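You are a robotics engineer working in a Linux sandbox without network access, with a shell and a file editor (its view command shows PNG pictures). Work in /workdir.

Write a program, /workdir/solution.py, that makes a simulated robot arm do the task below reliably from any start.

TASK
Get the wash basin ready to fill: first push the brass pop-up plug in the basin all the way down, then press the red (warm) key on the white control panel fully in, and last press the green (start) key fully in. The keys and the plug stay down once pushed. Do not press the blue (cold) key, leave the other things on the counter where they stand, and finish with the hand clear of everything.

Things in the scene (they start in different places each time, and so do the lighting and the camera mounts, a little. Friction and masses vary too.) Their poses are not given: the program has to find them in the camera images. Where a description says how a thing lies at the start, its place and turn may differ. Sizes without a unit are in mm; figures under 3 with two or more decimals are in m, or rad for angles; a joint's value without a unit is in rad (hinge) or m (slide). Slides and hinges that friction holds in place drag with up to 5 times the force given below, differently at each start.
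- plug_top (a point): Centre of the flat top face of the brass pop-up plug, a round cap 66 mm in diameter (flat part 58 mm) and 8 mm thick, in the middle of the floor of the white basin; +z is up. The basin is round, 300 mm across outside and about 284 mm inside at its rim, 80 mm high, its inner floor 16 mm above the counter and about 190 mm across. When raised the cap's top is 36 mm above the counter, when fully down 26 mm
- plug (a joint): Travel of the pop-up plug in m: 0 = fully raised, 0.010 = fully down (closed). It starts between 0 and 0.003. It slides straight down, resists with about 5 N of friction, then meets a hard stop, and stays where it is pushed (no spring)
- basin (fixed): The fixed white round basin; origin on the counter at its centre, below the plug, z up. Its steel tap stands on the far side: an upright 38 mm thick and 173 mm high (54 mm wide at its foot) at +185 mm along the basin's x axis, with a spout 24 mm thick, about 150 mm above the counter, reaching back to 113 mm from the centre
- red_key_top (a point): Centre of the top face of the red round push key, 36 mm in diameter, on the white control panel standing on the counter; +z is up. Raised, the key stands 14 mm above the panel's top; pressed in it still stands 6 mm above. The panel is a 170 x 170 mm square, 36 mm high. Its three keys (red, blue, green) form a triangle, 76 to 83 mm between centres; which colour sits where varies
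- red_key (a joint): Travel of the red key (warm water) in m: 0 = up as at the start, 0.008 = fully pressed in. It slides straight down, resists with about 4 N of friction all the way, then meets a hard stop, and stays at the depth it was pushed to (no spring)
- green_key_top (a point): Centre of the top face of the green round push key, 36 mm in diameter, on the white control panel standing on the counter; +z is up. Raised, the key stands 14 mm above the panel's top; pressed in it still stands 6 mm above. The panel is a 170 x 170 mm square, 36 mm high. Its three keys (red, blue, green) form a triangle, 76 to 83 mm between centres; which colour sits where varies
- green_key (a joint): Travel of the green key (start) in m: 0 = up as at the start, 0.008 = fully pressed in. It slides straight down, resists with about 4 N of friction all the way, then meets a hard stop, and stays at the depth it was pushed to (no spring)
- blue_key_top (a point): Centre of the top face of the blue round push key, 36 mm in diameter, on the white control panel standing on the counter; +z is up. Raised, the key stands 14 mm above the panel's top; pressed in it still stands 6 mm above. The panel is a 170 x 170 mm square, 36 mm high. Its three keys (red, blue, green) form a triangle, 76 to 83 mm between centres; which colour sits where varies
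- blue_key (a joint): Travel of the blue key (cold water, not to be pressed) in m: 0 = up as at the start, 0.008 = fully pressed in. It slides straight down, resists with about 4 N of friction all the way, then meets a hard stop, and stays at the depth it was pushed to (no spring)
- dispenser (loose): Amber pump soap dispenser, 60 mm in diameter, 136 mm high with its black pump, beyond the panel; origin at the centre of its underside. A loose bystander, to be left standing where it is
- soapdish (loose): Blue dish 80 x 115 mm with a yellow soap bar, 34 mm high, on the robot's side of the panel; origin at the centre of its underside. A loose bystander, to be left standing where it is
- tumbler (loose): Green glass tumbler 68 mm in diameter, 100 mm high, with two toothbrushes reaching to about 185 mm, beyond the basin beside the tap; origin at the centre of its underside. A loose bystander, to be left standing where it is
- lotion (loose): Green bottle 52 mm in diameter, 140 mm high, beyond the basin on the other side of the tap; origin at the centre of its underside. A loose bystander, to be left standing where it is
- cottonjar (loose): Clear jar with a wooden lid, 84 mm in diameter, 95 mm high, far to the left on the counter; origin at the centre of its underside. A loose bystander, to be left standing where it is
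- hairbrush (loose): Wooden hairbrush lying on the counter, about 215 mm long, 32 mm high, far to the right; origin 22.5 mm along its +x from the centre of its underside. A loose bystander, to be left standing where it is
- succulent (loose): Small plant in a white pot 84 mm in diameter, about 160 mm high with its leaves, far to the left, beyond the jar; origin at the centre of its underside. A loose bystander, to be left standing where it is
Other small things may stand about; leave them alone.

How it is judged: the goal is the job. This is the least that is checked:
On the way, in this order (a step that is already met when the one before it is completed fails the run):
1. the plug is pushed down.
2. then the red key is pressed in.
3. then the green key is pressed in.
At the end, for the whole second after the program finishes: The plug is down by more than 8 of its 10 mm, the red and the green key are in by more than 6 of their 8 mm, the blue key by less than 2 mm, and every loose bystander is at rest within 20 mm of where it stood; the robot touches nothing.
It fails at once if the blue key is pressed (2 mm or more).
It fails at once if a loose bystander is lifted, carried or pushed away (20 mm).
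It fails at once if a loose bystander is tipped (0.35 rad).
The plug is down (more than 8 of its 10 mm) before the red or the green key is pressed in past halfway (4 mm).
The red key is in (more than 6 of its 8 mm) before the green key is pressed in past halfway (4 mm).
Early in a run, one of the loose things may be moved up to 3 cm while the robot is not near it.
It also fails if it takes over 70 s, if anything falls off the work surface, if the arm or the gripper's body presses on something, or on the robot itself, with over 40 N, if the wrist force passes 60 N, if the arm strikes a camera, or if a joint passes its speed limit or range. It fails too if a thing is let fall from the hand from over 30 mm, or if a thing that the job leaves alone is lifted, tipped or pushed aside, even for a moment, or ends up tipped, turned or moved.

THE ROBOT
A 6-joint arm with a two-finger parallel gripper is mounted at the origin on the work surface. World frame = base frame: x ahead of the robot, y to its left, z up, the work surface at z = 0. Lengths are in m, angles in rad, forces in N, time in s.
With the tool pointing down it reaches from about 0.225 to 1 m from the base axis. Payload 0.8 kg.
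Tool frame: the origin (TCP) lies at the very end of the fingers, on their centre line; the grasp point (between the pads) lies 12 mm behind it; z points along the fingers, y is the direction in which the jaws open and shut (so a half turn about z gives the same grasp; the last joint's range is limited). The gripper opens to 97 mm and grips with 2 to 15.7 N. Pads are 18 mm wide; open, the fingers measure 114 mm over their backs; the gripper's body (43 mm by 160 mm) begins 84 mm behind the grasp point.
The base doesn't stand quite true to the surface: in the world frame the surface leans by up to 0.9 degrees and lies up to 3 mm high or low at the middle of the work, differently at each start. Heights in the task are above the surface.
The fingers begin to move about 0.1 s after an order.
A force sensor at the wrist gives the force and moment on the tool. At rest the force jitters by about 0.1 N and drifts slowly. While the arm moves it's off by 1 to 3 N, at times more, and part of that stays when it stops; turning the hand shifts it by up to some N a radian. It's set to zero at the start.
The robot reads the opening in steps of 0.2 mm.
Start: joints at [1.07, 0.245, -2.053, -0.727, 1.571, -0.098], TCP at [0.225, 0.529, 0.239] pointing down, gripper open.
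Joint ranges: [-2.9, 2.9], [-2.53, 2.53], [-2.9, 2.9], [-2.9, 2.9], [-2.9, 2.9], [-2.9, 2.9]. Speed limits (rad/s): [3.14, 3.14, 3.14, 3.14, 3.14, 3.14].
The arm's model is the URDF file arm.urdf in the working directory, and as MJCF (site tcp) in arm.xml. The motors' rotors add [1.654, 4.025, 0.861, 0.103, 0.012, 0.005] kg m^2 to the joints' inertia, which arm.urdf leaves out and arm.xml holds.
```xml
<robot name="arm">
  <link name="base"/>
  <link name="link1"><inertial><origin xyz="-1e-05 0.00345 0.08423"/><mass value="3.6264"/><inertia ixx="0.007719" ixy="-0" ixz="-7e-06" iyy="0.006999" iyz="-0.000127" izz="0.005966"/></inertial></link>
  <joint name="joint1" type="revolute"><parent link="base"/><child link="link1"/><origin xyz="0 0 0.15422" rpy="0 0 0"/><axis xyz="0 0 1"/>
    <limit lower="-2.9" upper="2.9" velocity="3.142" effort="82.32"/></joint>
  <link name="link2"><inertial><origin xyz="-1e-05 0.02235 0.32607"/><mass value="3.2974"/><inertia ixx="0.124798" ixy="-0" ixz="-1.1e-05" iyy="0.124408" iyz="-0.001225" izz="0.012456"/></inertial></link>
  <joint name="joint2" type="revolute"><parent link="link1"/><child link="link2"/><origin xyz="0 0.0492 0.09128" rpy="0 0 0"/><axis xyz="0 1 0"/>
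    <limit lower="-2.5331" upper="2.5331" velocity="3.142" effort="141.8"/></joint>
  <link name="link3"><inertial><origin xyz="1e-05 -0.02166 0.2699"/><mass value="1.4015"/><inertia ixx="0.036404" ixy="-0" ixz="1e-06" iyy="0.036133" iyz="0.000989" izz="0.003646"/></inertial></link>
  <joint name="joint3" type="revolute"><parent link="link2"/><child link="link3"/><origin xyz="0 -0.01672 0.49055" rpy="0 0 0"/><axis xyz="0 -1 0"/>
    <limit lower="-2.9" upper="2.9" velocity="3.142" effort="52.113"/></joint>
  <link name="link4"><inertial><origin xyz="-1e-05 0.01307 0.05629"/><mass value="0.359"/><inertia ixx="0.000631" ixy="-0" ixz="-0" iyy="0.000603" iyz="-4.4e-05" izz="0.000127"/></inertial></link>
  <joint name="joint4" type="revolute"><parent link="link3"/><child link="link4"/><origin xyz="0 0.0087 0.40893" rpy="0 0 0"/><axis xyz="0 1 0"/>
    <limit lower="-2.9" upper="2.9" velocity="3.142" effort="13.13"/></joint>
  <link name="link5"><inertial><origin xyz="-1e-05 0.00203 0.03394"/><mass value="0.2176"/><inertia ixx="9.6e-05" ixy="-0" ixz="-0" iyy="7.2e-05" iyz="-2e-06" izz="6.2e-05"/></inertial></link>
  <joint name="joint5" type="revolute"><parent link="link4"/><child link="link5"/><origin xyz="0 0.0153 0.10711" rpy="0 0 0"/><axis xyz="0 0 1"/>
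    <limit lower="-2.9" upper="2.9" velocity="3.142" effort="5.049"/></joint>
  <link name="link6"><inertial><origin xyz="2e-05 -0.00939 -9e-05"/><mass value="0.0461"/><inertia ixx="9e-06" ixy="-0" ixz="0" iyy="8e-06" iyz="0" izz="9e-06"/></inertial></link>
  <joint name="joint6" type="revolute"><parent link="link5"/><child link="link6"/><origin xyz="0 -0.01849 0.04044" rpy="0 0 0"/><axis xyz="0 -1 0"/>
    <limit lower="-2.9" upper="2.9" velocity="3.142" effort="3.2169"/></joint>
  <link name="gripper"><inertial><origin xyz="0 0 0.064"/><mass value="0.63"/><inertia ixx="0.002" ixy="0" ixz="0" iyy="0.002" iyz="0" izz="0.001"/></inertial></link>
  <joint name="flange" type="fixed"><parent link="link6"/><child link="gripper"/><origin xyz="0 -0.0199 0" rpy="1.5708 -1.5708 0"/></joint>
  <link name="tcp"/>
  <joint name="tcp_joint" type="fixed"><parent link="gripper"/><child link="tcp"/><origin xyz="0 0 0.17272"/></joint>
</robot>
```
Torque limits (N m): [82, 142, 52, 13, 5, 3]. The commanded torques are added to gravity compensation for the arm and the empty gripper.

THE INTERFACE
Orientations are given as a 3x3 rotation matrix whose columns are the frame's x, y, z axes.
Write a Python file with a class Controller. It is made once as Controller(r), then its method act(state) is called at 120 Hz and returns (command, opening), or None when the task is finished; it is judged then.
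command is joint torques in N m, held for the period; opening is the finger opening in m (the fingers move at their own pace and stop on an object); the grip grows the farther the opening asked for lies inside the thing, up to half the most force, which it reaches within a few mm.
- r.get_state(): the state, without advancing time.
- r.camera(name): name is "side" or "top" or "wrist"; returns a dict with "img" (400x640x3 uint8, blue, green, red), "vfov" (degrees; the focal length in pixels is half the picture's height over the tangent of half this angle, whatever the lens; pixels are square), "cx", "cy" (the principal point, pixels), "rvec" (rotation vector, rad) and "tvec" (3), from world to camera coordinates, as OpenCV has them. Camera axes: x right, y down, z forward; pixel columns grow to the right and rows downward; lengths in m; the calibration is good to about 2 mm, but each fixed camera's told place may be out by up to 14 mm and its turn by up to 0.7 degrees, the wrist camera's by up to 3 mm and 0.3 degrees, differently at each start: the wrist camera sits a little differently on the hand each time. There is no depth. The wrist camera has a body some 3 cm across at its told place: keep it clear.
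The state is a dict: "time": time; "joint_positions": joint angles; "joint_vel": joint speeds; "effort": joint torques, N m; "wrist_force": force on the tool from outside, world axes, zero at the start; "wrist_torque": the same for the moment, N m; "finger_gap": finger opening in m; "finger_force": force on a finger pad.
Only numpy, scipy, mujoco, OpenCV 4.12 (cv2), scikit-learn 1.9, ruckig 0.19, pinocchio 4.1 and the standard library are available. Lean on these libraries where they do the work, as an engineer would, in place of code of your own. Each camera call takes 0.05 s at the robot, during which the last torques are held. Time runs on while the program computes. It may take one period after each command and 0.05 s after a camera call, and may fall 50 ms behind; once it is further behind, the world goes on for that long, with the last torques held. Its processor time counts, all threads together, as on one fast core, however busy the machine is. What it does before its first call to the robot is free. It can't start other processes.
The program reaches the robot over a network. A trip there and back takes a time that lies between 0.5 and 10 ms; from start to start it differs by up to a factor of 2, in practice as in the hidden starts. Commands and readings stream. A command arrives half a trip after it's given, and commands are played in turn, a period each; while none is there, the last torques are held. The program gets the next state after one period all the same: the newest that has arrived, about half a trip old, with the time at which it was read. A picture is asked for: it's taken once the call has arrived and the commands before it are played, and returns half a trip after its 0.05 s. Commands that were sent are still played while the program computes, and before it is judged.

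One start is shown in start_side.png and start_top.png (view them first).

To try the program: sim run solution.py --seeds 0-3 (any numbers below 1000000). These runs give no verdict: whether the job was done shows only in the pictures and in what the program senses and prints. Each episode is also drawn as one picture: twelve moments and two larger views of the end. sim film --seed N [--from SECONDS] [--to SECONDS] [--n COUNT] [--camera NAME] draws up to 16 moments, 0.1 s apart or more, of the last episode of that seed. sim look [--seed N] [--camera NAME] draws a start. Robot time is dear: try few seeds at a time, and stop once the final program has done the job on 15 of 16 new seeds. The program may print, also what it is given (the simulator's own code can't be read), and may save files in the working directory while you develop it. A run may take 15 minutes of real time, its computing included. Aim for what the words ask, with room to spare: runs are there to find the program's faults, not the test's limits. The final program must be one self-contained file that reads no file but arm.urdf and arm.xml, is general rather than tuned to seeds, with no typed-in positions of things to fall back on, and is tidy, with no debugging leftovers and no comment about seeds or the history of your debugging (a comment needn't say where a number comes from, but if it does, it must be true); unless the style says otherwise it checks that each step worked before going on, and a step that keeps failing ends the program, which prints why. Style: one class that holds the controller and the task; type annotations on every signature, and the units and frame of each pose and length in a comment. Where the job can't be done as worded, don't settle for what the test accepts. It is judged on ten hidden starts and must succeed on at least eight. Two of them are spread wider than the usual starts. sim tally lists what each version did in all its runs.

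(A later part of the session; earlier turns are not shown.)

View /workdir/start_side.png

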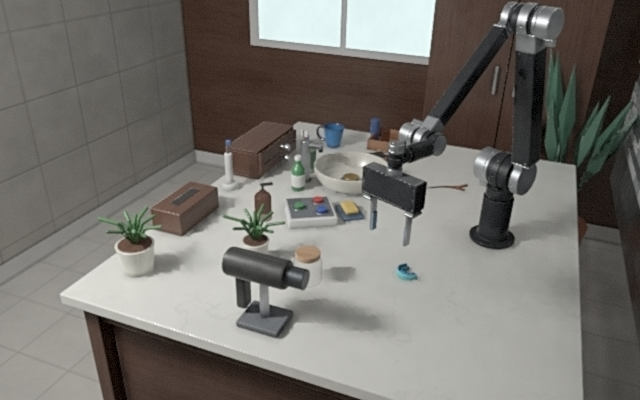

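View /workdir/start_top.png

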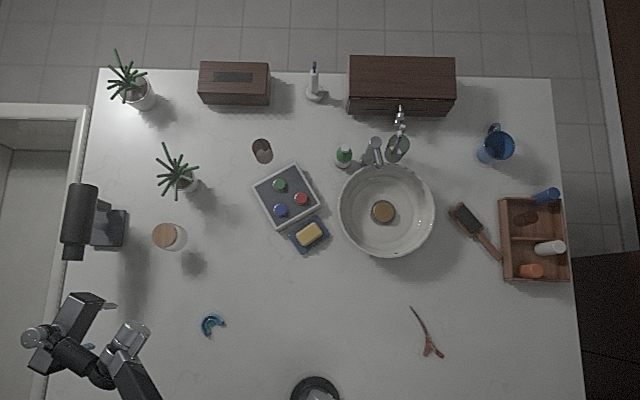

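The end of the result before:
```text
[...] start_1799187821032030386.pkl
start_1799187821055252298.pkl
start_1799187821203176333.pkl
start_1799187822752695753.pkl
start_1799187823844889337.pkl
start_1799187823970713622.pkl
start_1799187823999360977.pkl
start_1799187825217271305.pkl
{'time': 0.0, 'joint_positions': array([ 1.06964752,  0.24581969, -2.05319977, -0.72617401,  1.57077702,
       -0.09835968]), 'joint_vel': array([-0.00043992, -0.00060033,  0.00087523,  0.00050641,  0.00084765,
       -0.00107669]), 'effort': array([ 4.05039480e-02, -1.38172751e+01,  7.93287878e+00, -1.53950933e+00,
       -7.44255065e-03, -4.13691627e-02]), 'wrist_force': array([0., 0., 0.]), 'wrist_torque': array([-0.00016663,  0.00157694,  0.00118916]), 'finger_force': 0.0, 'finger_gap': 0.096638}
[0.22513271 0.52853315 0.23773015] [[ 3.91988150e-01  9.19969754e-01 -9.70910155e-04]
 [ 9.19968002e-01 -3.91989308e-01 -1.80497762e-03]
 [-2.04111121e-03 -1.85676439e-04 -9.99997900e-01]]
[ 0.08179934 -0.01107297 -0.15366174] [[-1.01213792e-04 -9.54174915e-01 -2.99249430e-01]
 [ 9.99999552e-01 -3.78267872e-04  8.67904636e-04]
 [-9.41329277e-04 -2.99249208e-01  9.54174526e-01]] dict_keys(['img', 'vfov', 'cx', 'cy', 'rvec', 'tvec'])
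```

```bash
cd /workdir; cat > v.py <<'E'
import pickle,glob,cv2,numpy as np
def rect(c,z,ctr,half,res):
    f=200/np.tan(np.radians(c['vfov'])/2);K=np.array([[f,0,c['cx']],[0,f,c['cy']],[0,0,1]]);R=cv2.Rodrigues(np.array(c['rvec']))[0]
    o=np.array([ctr[0]+half[0],ctr[1]+half[1],z])
    H=K@np.c_[-R[:,1]*res,-R[:,0]*res,R@o+c['tvec']]
    return cv2.warpPerspective(c['img'],H,(int(2*half[1]/res),int(2*half[0]/res)),flags=cv2.INTER_LINEAR|cv2.WARP_INVERSE_MAP)
I=[rect(pickle.load(open(f,'rb'))['top'],.04,(.55,0),(.3,.45),.002) for f in sorted(glob.glob('data/start*'))]
M=np.vstack([np.hstack(I[i:i+3]) for i in range(0,12,3)])
cv2.imwrite('m.png',M)
h=cv2.cvtColor(cv2.GaussianBlur(M,(0,0),1.2),cv2.COLOR_BGR2HSV);h[...,2]=np.clip(h[...,1].astype(int)*2,0,255);h[...,1]=255
cv2.imwrite('m2.png',cv2.cvtColor(h,cv2.COLOR_HSV2BGR))
E
python v.py
```

View /workdir/m.png

View /workdir/m2.png

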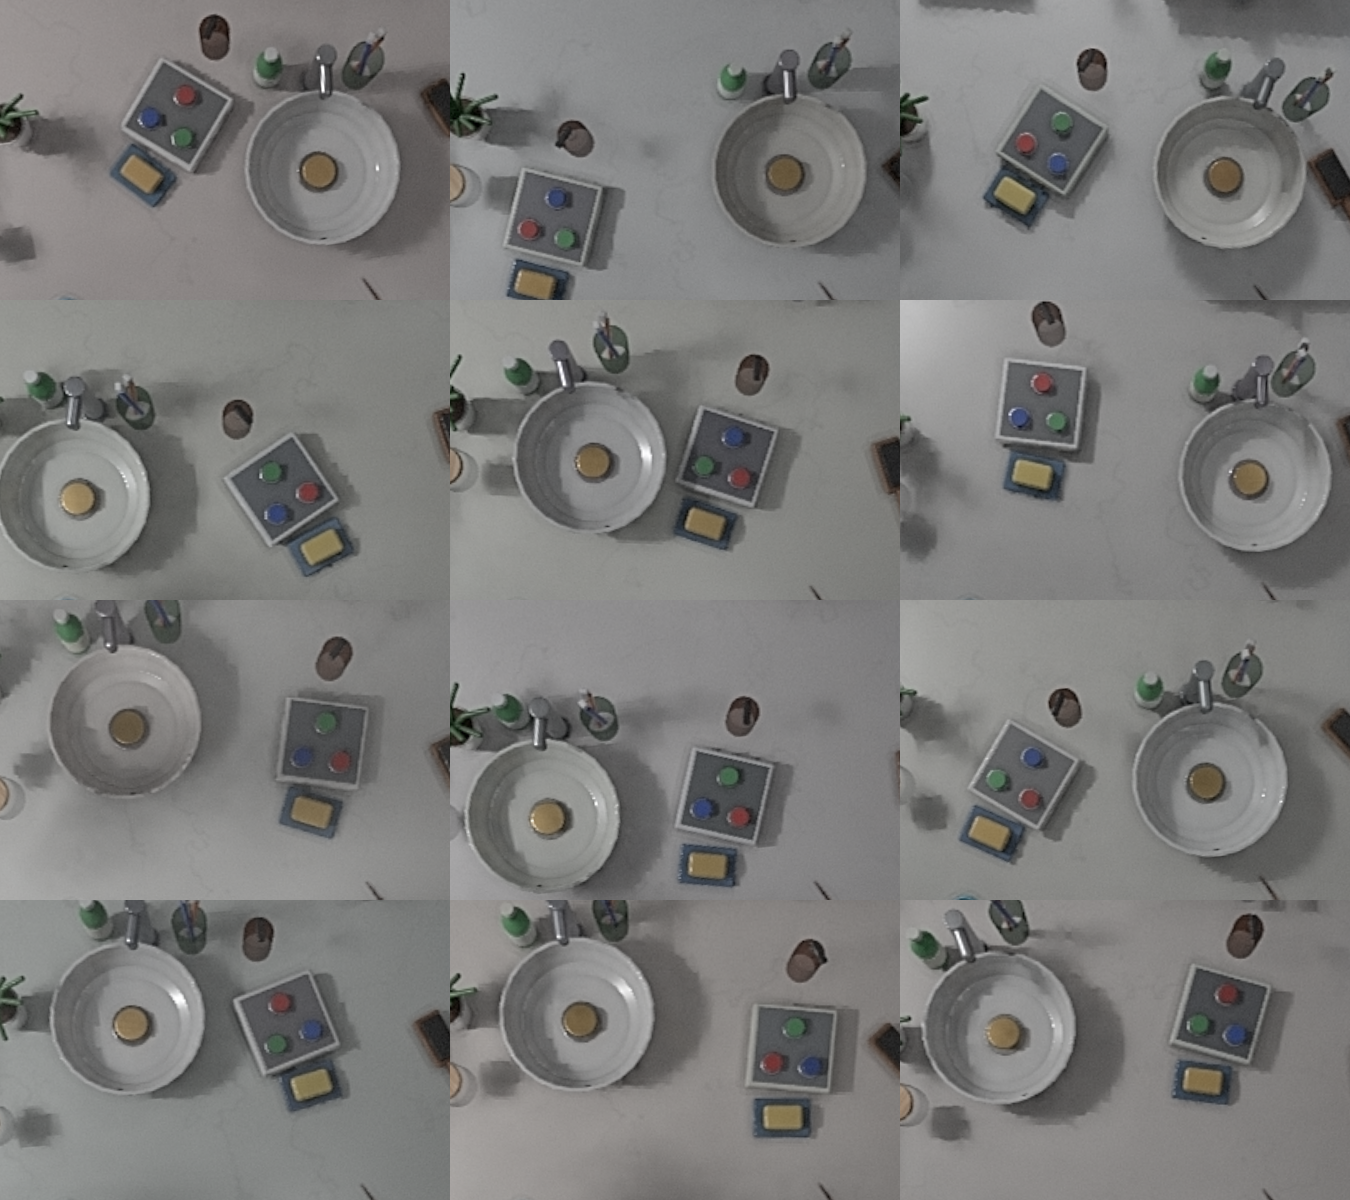

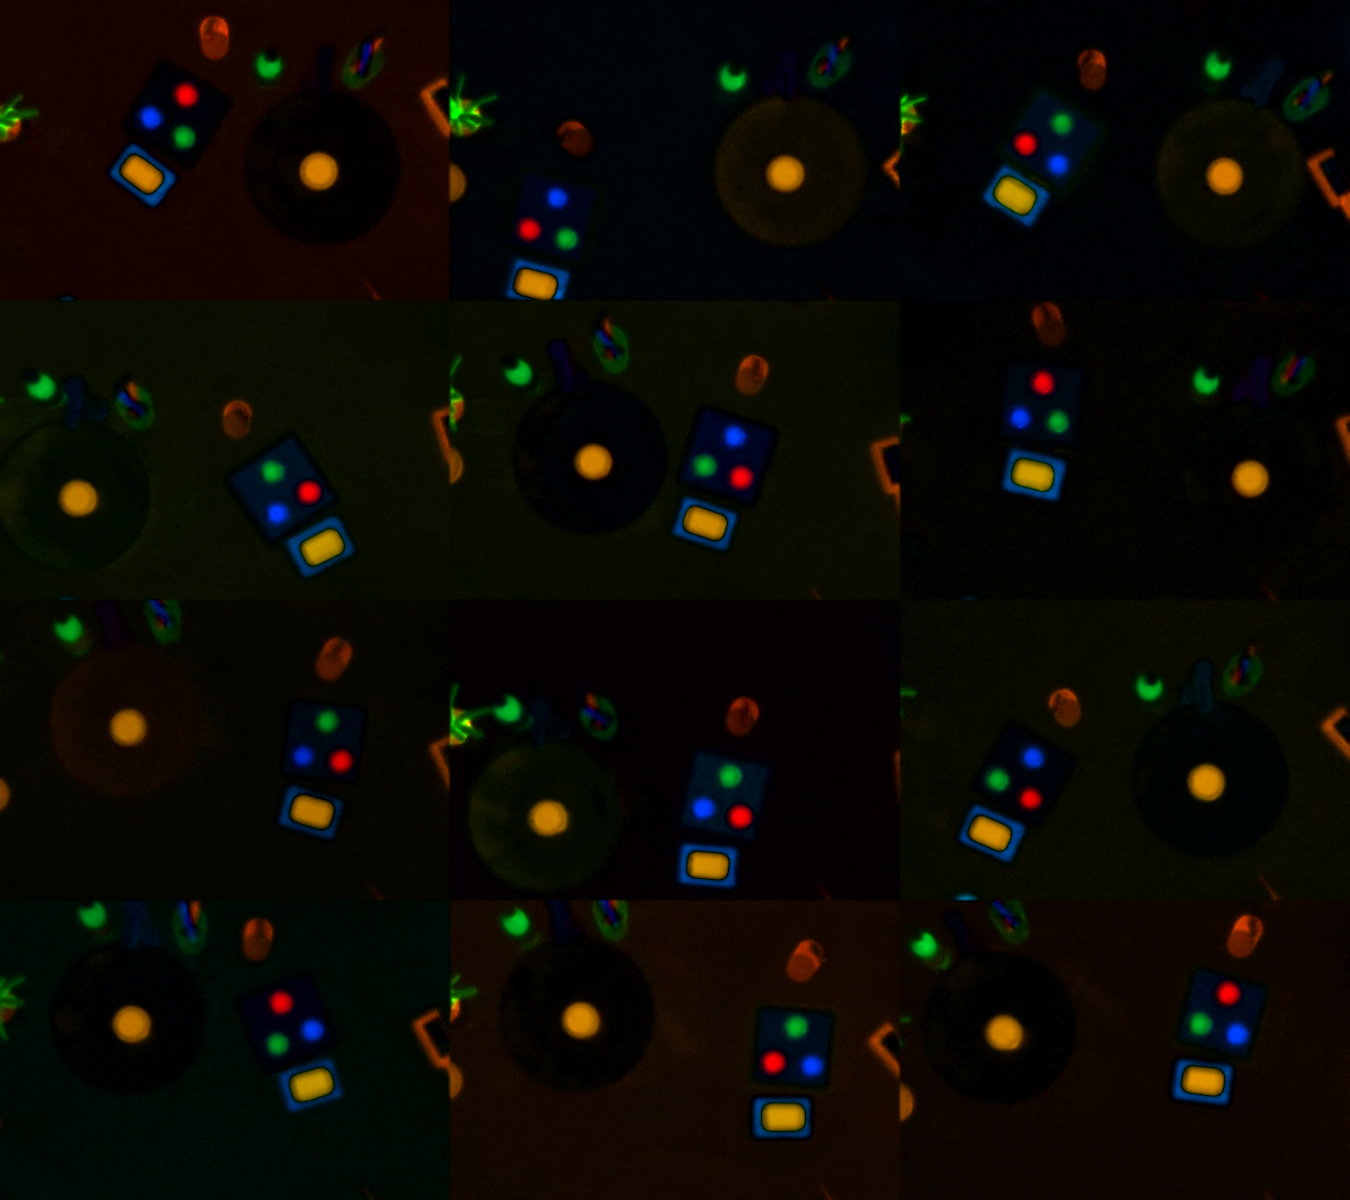

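```bash
cd /workdir; cat > solution.py <<'E'
"""Get the wash basin ready: push the plug down, then the red key, then the green key.

The top camera finds the plug and the keys, the wrist camera refines their places, and
the shut fingers push each one to its hard stop under force control.

Units are m, rad, N and s. Positions are in the world (robot base) frame unless noted.
A "pose" is [x, y, z, yaw]: the TCP position and the heading of the tool's x axis (the
wrist camera's side) about world z, with the tool pointing straight down.
"""
from __future__ import annotations

import itertools
from typing import Any, Callable, Generator

import cv2
import mujoco
import numpy as np
import ruckig
from scipy.spatial.transform import Rotation

Places = dict[str, np.ndarray]  # name -> centre of the top face, world x, y in m
Steps = Generator[None, None, Any]  # yields once per control period


class Controller:
    """Torque controller, perception and task sequence."""

    DT = 1 / 120  # s

    # The scene. Lengths in m, heights above the counter.
    PLUG_DIAMETER = 0.066
    PLUG_HEIGHT = 0.036
    PLUG_SURROUND = (0.045, 0.090)  # radii between which the white basin floor shows
    KEY_DIAMETER = 0.036
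    KEY_HEIGHT = 0.050
    KEY_SPACING = 0.080
    COUNTER_TOLERANCE = 0.013  # bound on the counter's distance from world z = 0
    HUES = {"plug": (40, 20), "red": (0, 22), "green": (130, 40), "blue": (228, 28)}  # middle, half range, degrees
    SATURATIONS = (0.28, 0.21, 0.36, 0.15)  # thresholds, tried in turn

    # The task.
    TRAVEL_Z = 0.23  # m, world; above the toothbrushes and the tap
    HOVER = 0.020  # m above a raised top face, where a push starts
    PLUG_YAW = 1.0  # rad, world; turns the wrist camera away from the tap
    KEY_YAW = 0.0  # rad, world; keeps the ends of the gripper's body off the dispenser
    PLUG_FORCE = 32.0  # N; the plug drags with up to 25 N
    KEY_FORCE = 27.0  # N; a key drags with up to 20 N
    PLUG_STROKE = (0.007, 0.010)  # m, least and most from the start to the hard stop
    KEY_STROKE = (0.008, 0.008)  # m, likewise
    STROKE_TOLERANCE = 0.0015  # m
    TOUCH_FORCE = 2.5  # N; less than the least drag
    BUMP_FORCE = 15.0  # N; stops a move through free space
    PUSH_SPEED = 0.012  # m/s
    ATTEMPTS = 3

    # The joint servo.
    BANDWIDTH = np.array([18.0, 18.0, 18.0, 22.0, 26.0, 24.0])  # rad/s
    DAMPING_RATIO = 0.8
    INTEGRAL_RATE = 4.0  # 1/s
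    TORQUE_LIMIT = np.array([82.0, 142.0, 52.0, 13.0, 5.0, 3.0])  # N m

    def __init__(self, r: Any) -> None:
        self.robot = r
        self.model = mujoco.MjModel.from_xml_path("arm.xml")
        self.data = mujoco.MjData(self.model)
        self.state: dict[str, Any] = r.get_state()
        self.q_ref = np.array(self.state["joint_positions"])  # rad
        self.tcp, axes, _ = self.kinematics(self.q_ref)  # measured TCP position, m, world
        self.pose = np.append(self.tcp, np.arctan2(axes[1, 0], axes[0, 0]))  # reference pose
        self.velocity = np.zeros(4)  # of the reference pose, per s
        self.acceleration = np.zeros(4)  # of the reference pose, per s^2
        self.thrust = 0.0  # N, downward force fed forward at the TCP
        self.integral = np.zeros(6)  # N m
        self.steps = self.run()

    def act(self, state: dict[str, Any]) -> tuple[np.ndarray, float] | None:
        """Advance the task one period; return joint torques (N m) and finger opening (m)."""
        self.state = state
        self.tcp = self.kinematics(state["joint_positions"])[0]
        try:
            next(self.steps)
        except StopIteration:
            return None
        return self.servo(), 0.0

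    # ------------------------------------------------------------------ task

    def run(self) -> Steps:
        """Do the job, or say why not; either way end with the hand raised clear."""
        try:
            yield from self.prepare_basin()
            print("Done: plug down, red key in, green key in.")
        except RuntimeError as failure:
            print(f"Stopped: {failure}.")
        yield from self.move_to_height(self.TRAVEL_Z)
        yield from self.settle()

    def prepare_basin(self) -> Steps:
        """Find and push the plug, the red key and the green key, in that order."""
        centre, reach = np.array([0.55, 0.0]), 0.55  # m, world; the area ahead of the arm
        plug = yield from self.look("top", "plug", self.find_plug, centre, reach)
        keys = yield from self.look("top", "keys", self.find_keys, centre, reach)

        yield from self.travel(plug["plug"], self.PLUG_YAW)
        plug = yield from self.look("wrist", "plug", self.find_plug, plug["plug"], 0.15)
        yield from self.press("plug", plug["plug"], self.PLUG_HEIGHT, self.PLUG_STROKE, self.PLUG_FORCE)

        panel = np.mean(list(keys.values()), axis=0)  # m, world x, y
        yield from self.travel(panel, self.KEY_YAW)
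        keys = yield from self.look("wrist", "keys", self.find_keys, panel, 0.15)
        for colour in ("red", "green"):
            yield from self.press(f"{colour} key", keys[colour], self.KEY_HEIGHT, self.KEY_STROKE, self.KEY_FORCE)

    def press(self, name: str, place: np.ndarray, height: float, stroke: tuple[float, float], force: float) -> Steps:
        """Push a thing down and check that it made its stroke and then bore `force` (N).

        place: world x, y (m); height: of its raised top above the counter (m);
        stroke: the least and most it can have left to travel (m).
        """
        hover = np.array([*place, height + self.HOVER, self.pose[3]])  # pose
        lowest = height - stroke[1] - self.COUNTER_TOLERANCE  # m, world z
        yield from self.move(np.array([*place, *self.pose[2:]]))
        yield from self.move(hover)
        top = -np.inf  # m, world z of the top face before any push
        for _ in range(self.ATTEMPTS):
            yield from self.settle()
            before, after = yield from self.push(name, lowest, force)
            yield from self.move(hover)
            top = max(top, before)
            print(f"The {name} went down {1000 * (top - after):.1f} mm and bore {force:.0f} N.")
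            if top - after > stroke[0] - self.STROKE_TOLERANCE:
                return
            force += 3.0
        raise RuntimeError(f"the {name} did not make its full stroke in {self.ATTEMPTS} pushes")

    def push(self, name: str, lowest: float, force: float) -> Steps:
        """Push down until the fingers stand still under `force` (N), then ease off.

        Gives up below `lowest` (m, world z). Returns the TCP heights (m, world z) at
        which contact began and ended; the load is alike at both, so flexing cancels.
        """
        zero = yield from self.mean_vertical_force()
        loads: list[float] = []  # N
        heights: list[float] = []  # m, world z
        window = round(0.3 / self.DT)
        deadline = self.state["time"] + 9.0
        while True:
            loads.append(self.state["wrist_force"][2] - zero)
            heights.append(self.tcp[2])
            if np.mean(loads[-window:]) > force - 1.0 and np.ptp(heights[-window:]) < 0.0002:
                break
            if self.tcp[2] < lowest or self.state["time"] > deadline:
                raise RuntimeError(f"no hard stop was felt under the {name}")
            self.regulate_force(loads[-1], force)
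            yield
        touch = np.flatnonzero(np.array(loads) < self.TOUCH_FORCE)[-1]
        while (load := self.state["wrist_force"][2] - zero) > self.TOUCH_FORCE and self.tcp[2] < heights[0]:
            self.regulate_force(load, -force)
            yield
        return heights[touch], self.tcp[2]

    def regulate_force(self, load: float, wanted: float) -> None:
        """Shift the reference vertically for one period to bring `load` to `wanted` (both N)."""
        speed = self.PUSH_SPEED * np.clip((load - wanted) / 15.0, -1.0, 1.0)
        self.velocity = np.array([0.0, 0.0, speed, 0.0])
        self.pose = self.pose + self.velocity * self.DT
        self.thrust += (np.clip(load, 0.0, abs(wanted)) - self.thrust) * self.DT / 0.3

    def mean_vertical_force(self) -> Steps:
        """Hold still briefly and return the mean wrist force along world z (N)."""
        readings = []
        for _ in range(12):
            readings.append(self.state["wrist_force"][2])
            yield
        return float(np.mean(readings))

    # ---------------------------------------------------------------- motion

    def travel(self, place: np.ndarray, yaw: float) -> Steps:
        """Rise, cross to above `place` (m, world x, y) with `yaw` (rad, world) and come to rest."""
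        yield from self.move_to_height(self.TRAVEL_Z)
        yield from self.move(np.array([*place, self.TRAVEL_Z, yaw]))
        yield from self.settle()

    def move_to_height(self, z: float) -> Steps:
        """Move vertically to `z` (m, world); used to get clear, so contact doesn't stop it."""
        yield from self.move(np.array([*self.pose[:2], z, self.pose[3]]), guarded=False)

    def move(self, goal: np.ndarray, guarded: bool = True) -> Steps:
        """Move the reference in a straight line to the pose `goal` (m, rad, world)."""
        request = ruckig.InputParameter(4)
        request.current_position = self.pose.tolist()
        request.current_velocity = self.velocity.tolist()
        request.target_position = goal.tolist()
        request.max_velocity = [0.4, 0.4, 0.25, 1.2]
        request.max_acceleration = [0.8, 0.8, 0.6, 3.0]
        request.max_jerk = [4.0, 4.0, 3.0, 15.0]
        request.synchronization = ruckig.Synchronization.Phase
        path = ruckig.Trajectory(4)
        ruckig.Ruckig(4).calculate(request, path)
        self.thrust = 0.0
        for time in np.arange(self.DT, path.duration + self.DT, self.DT):
            if guarded and np.linalg.norm(self.state["wrist_force"]) > self.BUMP_FORCE:
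                raise RuntimeError("the hand met something on its way")
            self.pose, self.velocity, self.acceleration = map(np.array, path.at_time(min(time, path.duration)))
            yield

    def settle(self) -> Steps:
        """Wait, for at most 1.5 s, until the TCP has stayed within 1 mm of the reference."""
        calm = 0
        for _ in range(round(1.5 / self.DT)):
            calm = calm + 1 if np.linalg.norm(self.tcp - self.pose[:3]) < 0.001 else 0
            if calm * self.DT > 0.2:
                return
            yield

    def kinematics(self, q: np.ndarray) -> tuple[np.ndarray, np.ndarray, np.ndarray]:
        """TCP position (m), orientation and 6x6 Jacobian, all in the world frame, at `q` (rad)."""
        self.data.qpos[:] = q
        mujoco.mj_fwdPosition(self.model, self.data)
        site = self.data.site("tcp")
        jacobian = np.zeros((6, 6))
        mujoco.mj_jacSite(self.model, self.data, jacobian[:3], jacobian[3:], site.id)
        return site.xpos.copy(), site.xmat.reshape(3, 3).copy(), jacobian

    def joint_reference(self) -> tuple[np.ndarray, np.ndarray]:
        """Solve `q_ref` for the reference pose; return its rates (rad/s, rad/s^2)."""
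        wanted = Rotation.from_euler("xz", [np.pi, self.pose[3]]).as_matrix()
        for _ in range(2):
            position, axes, jacobian = self.kinematics(self.q_ref)
            turn = Rotation.from_matrix(wanted @ axes.T).as_rotvec()
            self.q_ref += np.linalg.solve(jacobian, np.append(self.pose[:3] - position, turn))
        pose_to_joints = np.linalg.inv(jacobian)[:, [0, 1, 2, 5]]
        return pose_to_joints @ self.velocity, pose_to_joints @ self.acceleration

    def servo(self) -> np.ndarray:
        """Joint torques (N m): inertia-weighted PID with acceleration and thrust fed forward."""
        speed_ref, acceleration_ref = self.joint_reference()
        q, speed = self.state["joint_positions"], self.state["joint_vel"]
        jacobian = self.kinematics(q)[2]
        inertia = np.zeros((6, 6))
        for row, unit in zip(inertia, np.eye(6)):
            mujoco.mj_mulM(self.model, self.data, row, unit)
        rates = np.outer(self.BANDWIDTH, self.BANDWIDTH)
        spring = (inertia * rates) @ (self.q_ref - q)
        damper = 2 * self.DAMPING_RATIO * (inertia * np.sqrt(rates)) @ (speed_ref - speed)
        bound = 0.25 * self.TORQUE_LIMIT
        self.integral = np.clip(self.integral + self.INTEGRAL_RATE * self.DT * spring, -bound, bound)
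        torque = inertia @ acceleration_ref + spring + damper + self.integral - self.thrust * jacobian[2]
        return np.clip(torque, -self.TORQUE_LIMIT, self.TORQUE_LIMIT)

    # ------------------------------------------------------------ perception

    def look(self, camera: str, name: str, find: Callable[..., Places | None], centre: np.ndarray, reach: float) -> Steps:
        """Return the places `find` sees within `reach` (m) of `centre` (m, world x, y)."""
        for _ in range(self.ATTEMPTS):
            view = self.robot.camera(camera)
            for saturation in self.SATURATIONS:
                places = find(view, centre, reach, saturation)
                yield from self.settle()
                if places is not None:
                    return places
        raise RuntimeError(f"the {camera} camera could not find the {name}")

    def find_plug(self, view: dict[str, Any], centre: np.ndarray, reach: float, saturation: float) -> Places | None:
        """The brass disc of the plug's size with nothing coloured around it (m, world)."""
        hsv, grid = self.plan_view(view, centre, reach, self.PLUG_HEIGHT)
        coloured = hsv[..., 1] > saturation
        best, least = None, np.inf
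        for place, misfit in self.discs(hsv, grid, "plug", saturation, self.PLUG_DIAMETER):
            radii = np.linalg.norm(grid - place, axis=2)
            clutter = coloured[(radii > self.PLUG_SURROUND[0]) & (radii < self.PLUG_SURROUND[1])].mean()
            if clutter < 0.1 and misfit + clutter < least:
                best, least = {"plug": place}, misfit + clutter
        return best

    def find_keys(self, view: dict[str, Any], centre: np.ndarray, reach: float, saturation: float) -> Places | None:
        """The red, green and blue discs that best form the keys' triangle (m, world)."""
        hsv, grid = self.plan_view(view, centre, reach, self.KEY_HEIGHT)
        colours = ("red", "green", "blue")
        found = [[place for place, _ in self.discs(hsv, grid, c, saturation, self.KEY_DIAMETER)] for c in colours]
        best, least = None, 0.012  # m, the most a side may differ from the keys' spacing
        for corners in itertools.product(*found):
            sides = np.linalg.norm(np.array(corners) - np.roll(corners, 1, axis=0), axis=1)
            misfit = np.abs(sides - self.KEY_SPACING).max()
            if misfit < least:
                best, least = dict(zip(colours, corners)), misfit
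        return best

    def discs(
        self, hsv: np.ndarray, grid: np.ndarray, colour: str, saturation: float, diameter: float
    ) -> list[tuple[np.ndarray, float]]:
        """Round patches of a colour about `diameter` (m) across: centre (m, world x, y) and misfit."""
        hue, spread = self.HUES[colour]
        mask = (np.abs((hsv[..., 0] - hue + 180) % 360 - 180) < spread) & (hsv[..., 1] > saturation)
        mask = cv2.morphologyEx(mask.astype(np.uint8), cv2.MORPH_OPEN, np.ones((3, 3), np.uint8))
        cell = grid[0, 1, 0] - grid[0, 0, 0]  # m
        found = []
        for outline in cv2.findContours(mask, cv2.RETR_EXTERNAL, cv2.CHAIN_APPROX_SIMPLE)[0]:
            hull = cv2.convexHull(outline)
            moments = cv2.moments(hull)
            radius = np.sqrt(moments["m00"] / np.pi)  # cells
            size_error = abs((2 * radius + 1) * cell - diameter)  # m
            roundness = radius / cv2.minEnclosingCircle(hull)[1]
            if size_error < 0.014 and roundness > 0.8:
                middle = np.array([moments["m10"], moments["m01"]]) / moments["m00"]
                found.append((grid[0, 0] + cell * middle, size_error / diameter + 1 - roundness))
        return found

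    @staticmethod
    def plan_view(view: dict[str, Any], centre: np.ndarray, reach: float, z: float) -> tuple[np.ndarray, np.ndarray]:
        """Resample a picture onto the level plane at `z`, `reach` either side of `centre` (m, world).

        Returns it white-balanced as HSV (hue in degrees), with columns along world x and
        rows along world y, and the world x, y (m) of each cell.
        """
        picture, cells = view["img"], 400
        focal = picture.shape[0] / 2 / np.tan(np.radians(view["vfov"]) / 2)  # pixels
        lens = np.array([[focal, 0, view["cx"]], [0, focal, view["cy"]], [0, 0, 1]])
        turn = Rotation.from_rotvec(np.array(view["rvec"])).as_matrix()
        cell, corner = 2 * reach / cells, np.append(centre - reach, z)  # m, world
        homography = lens @ np.column_stack([turn[:, :2] * cell, turn @ corner + view["tvec"]])
        smooth = cv2.GaussianBlur(picture.astype(np.float32), (0, 0), 0.8)
        plan = cv2.warpPerspective(smooth, homography, (cells, cells), flags=cv2.INTER_LINEAR | cv2.WARP_INVERSE_MAP)
        samples = plan[::8, ::8].reshape(-1, 3)
        white = np.median(samples[samples.min(axis=1) > 0], axis=0)
        offsets = cell * np.arange(cells)
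        grid = np.dstack(np.meshgrid(corner[0] + offsets, corner[1] + offsets))
        return cv2.cvtColor(plan / white, cv2.COLOR_BGR2HSV), grid
E
cat > t.py <<'E'
import pickle,glob,time,numpy as np
from solution import Controller as C
c=C.__new__(C);np.set_printoptions(precision=3,suppress=True)
ctr=np.array([.55,0])
for f in sorted(glob.glob('data/start*')):
    v=pickle.load(open(f,'rb'))['top']
    for s in C.SATURATIONS:
        t=time.process_time();p=c.find_plug(v,ctr,.55,s);t1=time.process_time();k=c.find_keys(v,ctr,.55,s);t2=time.process_time()
        h,g=c.plan_view(v,ctr,.55,.036)
        print(s,p and p['plug'],k and k['red'],[(a.round(2).tolist(),round(float(b),2)) for a,b in c.discs(h,g,'plug',s,.066)],round(t1-t,3),round(t2-t1,3))
E
python t.py
cat > mkdbg.sh <<'E'
cp solution.py dbg.py; cat >> dbg.py <<'F'

import pickle, time as _t
_B=Controller
class _R:
    def __init__(s,r): s.r=r; s.views=[]
    def get_state(s): return s.r.get_state()
    def camera(s,n):
        v=s.r.camera(n); s.views.append((n,v)); return v
class Controller(_B):
    def __init__(s,r):
        s.log=[]; s.found=[]; super().__init__(_R(r))
    def look(s,*a):
        p=yield from super().look(*a); s.found.append((a[0],a[1],p,len(s.robot.views)-1)); return p
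    def act(s,st):
        o=super().act(st)
        if o is None:
            f=f'/workdir/data/run_{_t.time_ns()}.pkl'; print(f)
            pickle.dump(dict(log=np.array(s.log),views=s.robot.views,found=s.found),open(f,'wb'))
        else: s.log.append(np.r_[st['time'],s.tcp,s.pose,st['wrist_force'],s.q_ref-st['joint_positions'],o[0],s.integral,st['joint_vel'],s.thrust,st['finger_gap']])
        return o
F
E
```

```text
0.28 [ 0.51  -0.189] [0.657 0.077] [([0.51, -0.19], 0.16)] 0.07 0.016
0.21 [ 0.509 -0.188] [0.657 0.078] [([0.5, 0.17], 0.21), ([0.51, -0.19], 0.1)] 0.016 0.013
0.36 None None [] 0.007 0.012
0.15 [ 0.509 -0.188] [0.658 0.077] [([0.5, 0.17], 0.21), ([0.51, -0.19], 0.16)] 0.017 0.013
0.28 [ 0.504 -0.222] None [([0.28, 0.28], 0.25), ([0.5, -0.22], 0.09)] 0.014 0.01
0.21 [ 0.504 -0.221] [0.391 0.289] [([0.49, 0.46], 0.16), ([0.28, 0.28], 0.17), ([0.5, -0.22], 0.11)] 0.017 0.011
0.36 None None [] 0.008 0.013
0.15 [ 0.504 -0.221] [0.391 0.289] [([0.49, 0.46], 0.27), ([0.28, 0.28], 0.23), ([0.5, -0.22], 0.17)] 0.018 0.011
0.28 [ 0.499 -0.2  ] None [([0.48, 0.5], 0.22), ([0.46, 0.22], 0.25), ([0.5, -0.2], 0.1)] 0.02 0.015
0.21 [ 0.498 -0.2  ] [0.56  0.199] [([0.48, 0.5], 0.15), ([0.46, 0.22], 0.18), ([0.5, -0.2], 0.09)] 0.018 0.012
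0.36 None None [] 0.009 0.013
0.15 [ 0.499 -0.2  ] [0.561 0.198] [([0.48, 0.5], 0.24), ([0.46, 0.22], 0.23), ([0.5, -0.2], 0.15)] 0.019 0.012
0.28 [0.454 0.295] [ 0.466 -0.167] [([0.45, 0.3], 0.21)] 0.012 0.012
0.21 [0.455 0.293] [ 0.466 -0.166] [([0.45, 0.29], 0.07), ([0.36, -0.2], 0.17)] 0.015 0.011
0.36 None None [] 0.008 0.011
0.15 [0.455 0.294] None [([0.45, 0.29], 0.13), ([0.36, -0.2], 0.22)] 0.015 0.011
0.28 [0.528 0.164] None [([0.53, 0.16], 0.18)] 0.013 0.013
0.21 [0.528 0.164] [ 0.495 -0.13 ] [([0.52, 0.47], 0.24), ([0.53, 0.16], 0.05)] 0.015 0.011
0.36 None None [] 0.009 0.013
0.15 [0.528 0.164] None [([0.52, 0.47], 0.18), ([0.53, 0.16], 0.1), ([0.4, -0.06], 0.25)] 0.018 0.011
0.28 [ 0.494 -0.251] None [([0.49, -0.25], 0.15)] 0.012 0.011
0.21 [ 0.494 -0.251] [0.682 0.163] [([0.46, 0.5], 0.19), ([0.5, 0.18], 0.17), ([0.49, -0.25], 0.06)] 0.019 0.012
0.36 None None [] 0.008 0.011
0.15 [ 0.494 -0.251] [0.682 0.163] [([0.46, 0.5], 0.19), ([0.5, 0.18], 0.2), ([0.49, -0.25], 0.13)] 0.019 0.012
0.28 [0.597 0.196] None [([0.6, 0.2], 0.25), ([0.43, -0.17], 0.33)] 0.017 0.014
0.21 [0.462 0.477] [ 0.527 -0.229] [([0.46, 0.48], 0.08), ([0.6, 0.2], 0.09), ([0.43, -0.17], 0.18)] 0.018 0.011
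0.36 None None [] 0.009 0.013
0.15 [0.597 0.195] [ 0.527 -0.229] [([0.46, 0.47], 0.18), ([0.6, 0.2], 0.1), ([0.43, -0.17], 0.23)] 0.018 0.011
0.28 [0.415 0.253] [ 0.416 -0.129] [([0.41, 0.25], 0.16), ([0.32, -0.07], 0.3)] 0.017 0.012
0.21 [0.415 0.253] [ 0.417 -0.129] [([0.41, 0.51], 0.11), ([0.42, 0.25], 0.1), ([0.32, -0.07], 0.19)] 0.018 0.012
0.36 None None [] 0.009 0.012
0.15 [0.415 0.254] None [([0.41, 0.25], 0.19), ([0.32, -0.07], 0.21)] 0.015 0.012
0.28 [ 0.487 -0.163] None [([0.38, 0.27], 0.29), ([0.49, -0.16], 0.16)] 0.017 0.014
0.21 [ 0.486 -0.164] [0.452 0.188] [([0.49, 0.5], 0.15), ([0.38, 0.27], 0.19), ([0.49, -0.16], 0.07)] 0.018 0.012
0.36 None None [] 0.008 0.013
0.15 [ 0.486 -0.163] [0.452 0.188] [([0.49, 0.5], 0.25), ([0.38, 0.27], 0.21), ([0.49, -0.16], 0.12)] 0.017 0.011
0.28 [0.604 0.189] None [([0.6, 0.19], 0.2), ([0.48, -0.17], 0.32)] 0.015 0.011
0.21 [0.603 0.187] [ 0.643 -0.111] [([0.41, 0.5], 0.2), ([0.6, 0.19], 0.1), ([0.48, -0.17], 0.18)] 0.018 0.011
0.36 None None [] 0.008 0.011
0.15 [0.603 0.188] [ 0.643 -0.111] [([0.41, 0.5], 0.23), ([0.6, 0.19], 0.16), ([0.48, -0.17], 0.25)] 0.019 0.012
0.28 [0.612 0.19 ] [ 0.524 -0.195] [([0.61, 0.19], 0.2)] 0.012 0.014
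0.21 [0.612 0.189] [ 0.524 -0.194] [([0.49, 0.47], 0.16), ([0.61, 0.19], 0.07)] 0.016 0.012
0.36 None None [] 0.009 0.013
0.15 [0.611 0.189] None [([0.49, 0.47], 0.27), ([0.61, 0.19], 0.13), ([0.42, -0.22], 0.22)] 0.018 0.011
0.28 [0.584 0.242] [ 0.661 -0.204] [([0.58, 0.24], 0.21)] 0.012 0.011
0.21 [0.585 0.242] [ 0.661 -0.204] [([0.44, 0.46], 0.14), ([0.58, 0.24], 0.08), ([0.49, -0.16], 0.19)] 0.018 0.011
0.36 None None [] 0.008 0.011
0.15 [0.585 0.242] None [([0.45, 0.47], 0.24), ([0.59, 0.24], 0.13), ([0.49, -0.16], 0.21)] 0.019 0.012
```

```bash
cd /workdir; python - <<'E'
s=open('solution.py').read()
a=s.index('        """The brass disc');b=s.index('    def find_keys')
s=s[:a]+'''        """The plug-sized brass disc on plain ground with the clearest basin rim around it (m, world)."""
        hsv, grid = self.plan_view(view, centre, reach, self.PLUG_HEIGHT)
        coloured = hsv[..., 1] > saturation
        best, clearest = None, self.RIM_CONTRAST
        for place in self.discs(hsv, grid, "plug", saturation, self.PLUG_DIAMETER):
            radii = np.linalg.norm(grid - place, axis=2)
            if coloured[(radii > self.PLUG_SURROUND[0]) & (radii < self.PLUG_SURROUND[1])].mean() > 0.1:
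                continue
            contrast = self.rim_contrast(view, place)
            if contrast > clearest:
                best, clearest = {"plug": place}, contrast
        return best

    def rim_contrast(self, view: dict[str, Any], place: np.ndarray) -> float:
        """Relative brightness step along the rim of a basin centred on `place` (m, world x, y)."""
        reach = 1.1 * self.RIM_RADIUS  # m
        brightness = self.plan_view(view, place, reach, self.RIM_HEIGHT)[0][..., 2]
        half = len(brightness) / 2  # cells
        rays = cv2.warpPolar(brightness, (40, 72), (half, half), half, cv2.INTER_LINEAR)[:, -8:]
        rays = rays[rays.min(axis=1) > 0]  # those inside the picture
        return float(np.percentile(np.abs(np.diff(rays)).max(axis=1), 30)) if len(rays) else 0.0

'''+s[b:]
s=s.replace('found = [[place for place, _ in self.discs(hsv, grid, c, saturation, self.KEY_DIAMETER)] for c in colours]','found = [self.discs(hsv, grid, colour, saturation, self.KEY_DIAMETER) for colour in colours]')
s=s.replace('''    def discs(
        self, hsv: np.ndarray, grid: np.ndarray, colour: str, saturation: float, diameter: float
    ) -> list[tuple[np.ndarray, float]]:
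        """Round patches of a colour about `diameter` (m) across: centre (m, world x, y) and misfit."""''','''    def discs(self, hsv: np.ndarray, grid: np.ndarray, colour: str, saturation: float, diameter: float) -> list[np.ndarray]:
        """Centres (m, world x, y) of the round patches of a colour about `diameter` (m) across."""''')
s=s.replace("found.append((grid[0, 0] + cell * middle, size_error / diameter + 1 - roundness))","found.append(grid[0, 0] + cell * middle)")
s=s.replace("    KEY_DIAMETER =","    RIM_RADIUS = 0.150\n    RIM_HEIGHT = 0.080\n    KEY_DIAMETER =")
s=s.replace("(0.28, 0.21, 0.36, 0.15)  # thresholds, tried in turn","(0.21, 0.26, 0.17, 0.34, 0.13)  # thresholds, tried in turn\n    RIM_CONTRAST = 0.03  # least relative brightness step that counts as the rim")
open('solution.py','w').write(s)
t=open('t.py').read().replace("round(float(b),2)) for a,b in","round(c.rim_contrast(v,a),3)) for a in").replace("C.SATURATIONS","C.SATURATIONS[:3]")
open('t.py','w').write(t)
E
python t.py; sh mkdbg.sh; sim run dbg.py --seeds 0
```

```text
0.21 [ 0.509 -0.188] [0.657 0.078] [([0.5, 0.17], 0.008), ([0.51, -0.19], 0.233)] 0.124 0.047
0.26 [ 0.509 -0.189] [0.657 0.078] [([0.51, -0.19], 0.234)] 0.016 0.011
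0.17 [ 0.509 -0.187] [0.658 0.077] [([0.5, 0.17], 0.009), ([0.51, -0.19], 0.23)] 0.024 0.012
0.21 [ 0.504 -0.221] [0.391 0.289] [([0.49, 0.46], 0.021), ([0.28, 0.28], 0.007), ([0.5, -0.22], 0.212)] 0.037 0.013
0.26 [ 0.504 -0.222] [0.391 0.289] [([0.28, 0.28], 0.007), ([0.5, -0.22], 0.22)] 0.03 0.011
0.17 [ 0.504 -0.221] [0.392 0.289] [([0.49, 0.46], 0.022), ([0.28, 0.28], 0.007), ([0.5, -0.22], 0.2)] 0.03 0.011
0.21 [ 0.498 -0.2  ] [0.56  0.199] [([0.48, 0.5], 0.012), ([0.46, 0.22], 0.007), ([0.5, -0.2], 0.247)] 0.04 0.012
0.26 [ 0.498 -0.201] None [([0.48, 0.5], 0.011), ([0.46, 0.22], 0.008), ([0.5, -0.2], 0.239)] 0.039 0.012
0.17 [ 0.499 -0.2  ] [0.561 0.198] [([0.48, 0.5], 0.012), ([0.46, 0.22], 0.007), ([0.5, -0.2], 0.234)] 0.033 0.015
0.21 [0.455 0.293] [ 0.466 -0.166] [([0.45, 0.29], 0.261), ([0.36, -0.2], 0.01)] 0.028 0.012
0.26 [0.455 0.293] [ 0.465 -0.166] [([0.45, 0.29], 0.256), ([0.36, -0.2], 0.01)] 0.028 0.013
0.17 [0.455 0.294] [ 0.465 -0.166] [([0.45, 0.29], 0.256), ([0.36, -0.19], 0.01)] 0.021 0.011
0.21 [0.528 0.164] [ 0.495 -0.13 ] [([0.52, 0.47], 0.019), ([0.53, 0.16], 0.288)] 0.033 0.014
0.26 [0.528 0.164] [ 0.495 -0.131] [([0.53, 0.16], 0.288), ([0.4, -0.06], 0.007)] 0.027 0.012
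0.17 [0.527 0.164] [ 0.495 -0.13 ] [([0.52, 0.47], 0.018), ([0.53, 0.16], 0.287), ([0.4, -0.06], 0.008)] 0.031 0.012
0.21 [ 0.494 -0.251] [0.682 0.163] [([0.46, 0.5], 0.024), ([0.5, 0.18], 0.008), ([0.49, -0.25], 0.214)] 0.041 0.012
0.26 [ 0.494 -0.252] None [([0.5, 0.18], 0.008), ([0.49, -0.25], 0.219)] 0.032 0.013
0.17 [ 0.494 -0.251] [0.682 0.163] [([0.46, 0.5], 0.024), ([0.5, 0.18], 0.008), ([0.49, -0.25], 0.222)] 0.031 0.012
0.21 [0.598 0.196] [ 0.527 -0.229] [([0.46, 0.48], 0.006), ([0.6, 0.2], 0.161), ([0.43, -0.17], 0.007)] 0.04 0.013
0.26 [0.597 0.196] None [([0.6, 0.2], 0.161), ([0.43, -0.17], 0.007)] 0.027 0.012
0.17 [0.597 0.195] [ 0.527 -0.229] [([0.46, 0.47], 0.007), ([0.6, 0.2], 0.161), ([0.43, -0.17], 0.007)] 0.039 0.013
0.21 [0.415 0.253] [ 0.417 -0.129] [([0.41, 0.51], 0.012), ([0.42, 0.25], 0.254), ([0.32, -0.07], 0.013)] 0.039 0.012
0.26 [0.415 0.253] [ 0.417 -0.13 ] [([0.41, 0.25], 0.256), ([0.32, -0.07], 0.013)] 0.029 0.012
0.17 [0.415 0.254] [ 0.416 -0.129] [([0.41, 0.51], 0.011), ([0.41, 0.25], 0.233), ([0.32, -0.07], 0.013)] 0.031 0.012
0.21 [ 0.486 -0.164] [0.452 0.188] [([0.49, 0.5], 0.016), ([0.38, 0.27], 0.009), ([0.49, -0.16], 0.233)] 0.042 0.015
0.26 [ 0.486 -0.164] [0.452 0.188] [([0.38, 0.27], 0.008), ([0.49, -0.16], 0.238)] 0.027 0.012
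0.17 [ 0.486 -0.163] [0.452 0.188] [([0.49, 0.5], 0.017), ([0.38, 0.27], 0.008), ([0.49, -0.16], 0.234)] 0.031 0.013
0.21 [0.603 0.187] [ 0.643 -0.111] [([0.41, 0.5], 0.008), ([0.6, 0.19], 0.2), ([0.48, -0.17], 0.008)] 0.04 0.012
0.26 [0.603 0.188] None [([0.6, 0.19], 0.197), ([0.48, -0.17], 0.008)] 0.032 0.013
0.17 [0.603 0.188] [ 0.643 -0.111] [([0.41, 0.49], 0.007), ([0.6, 0.19], 0.2), ([0.48, -0.17], 0.009)] 0.038 0.012
0.21 [0.612 0.189] [ 0.524 -0.194] [([0.49, 0.47], 0.011), ([0.61, 0.19], 0.247)] 0.031 0.014
0.26 [0.612 0.189] [ 0.525 -0.195] [([0.61, 0.19], 0.245)] 0.018 0.013
0.17 [0.611 0.189] [ 0.525 -0.195] [([0.49, 0.47], 0.011), ([0.61, 0.19], 0.244), ([0.42, -0.22], 0.01)] 0.034 0.013
0.21 [0.585 0.242] [ 0.661 -0.204] [([0.44, 0.46], 0.041), ([0.58, 0.24], 0.259), ([0.49, -0.16], 0.007)] 0.04 0.012
0.26 [0.585 0.241] [ 0.66  -0.204] [([0.59, 0.24], 0.265), ([0.49, -0.16], 0.007)] 0.03 0.013
0.17 [0.585 0.242] [ 0.661 -0.204] [([0.44, 0.46], 0.04), ([0.59, 0.24], 0.265), ([0.49, -0.16], 0.008)] 0.031 0.012
seed 0: ran (27.69 s)
  peaks (forces smoothed over 0.04 s; joint_speed as a share of its limit): {'wrist_N': 39.05, 'joint_speed': 0.31}
  printed:
    The plug went down 8.7 mm and bore 32 N.
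    The red key went down 8.1 mm and bore 27 N.
    The green key went down 7.9 mm and bore 27 N.
    Done: plug down, red key in, green key in.
    /workdir/data/run_1799188095378193132.pkl
seed 0 drawn, picture: /workdir/pics/film_13_0.png
1 run
```

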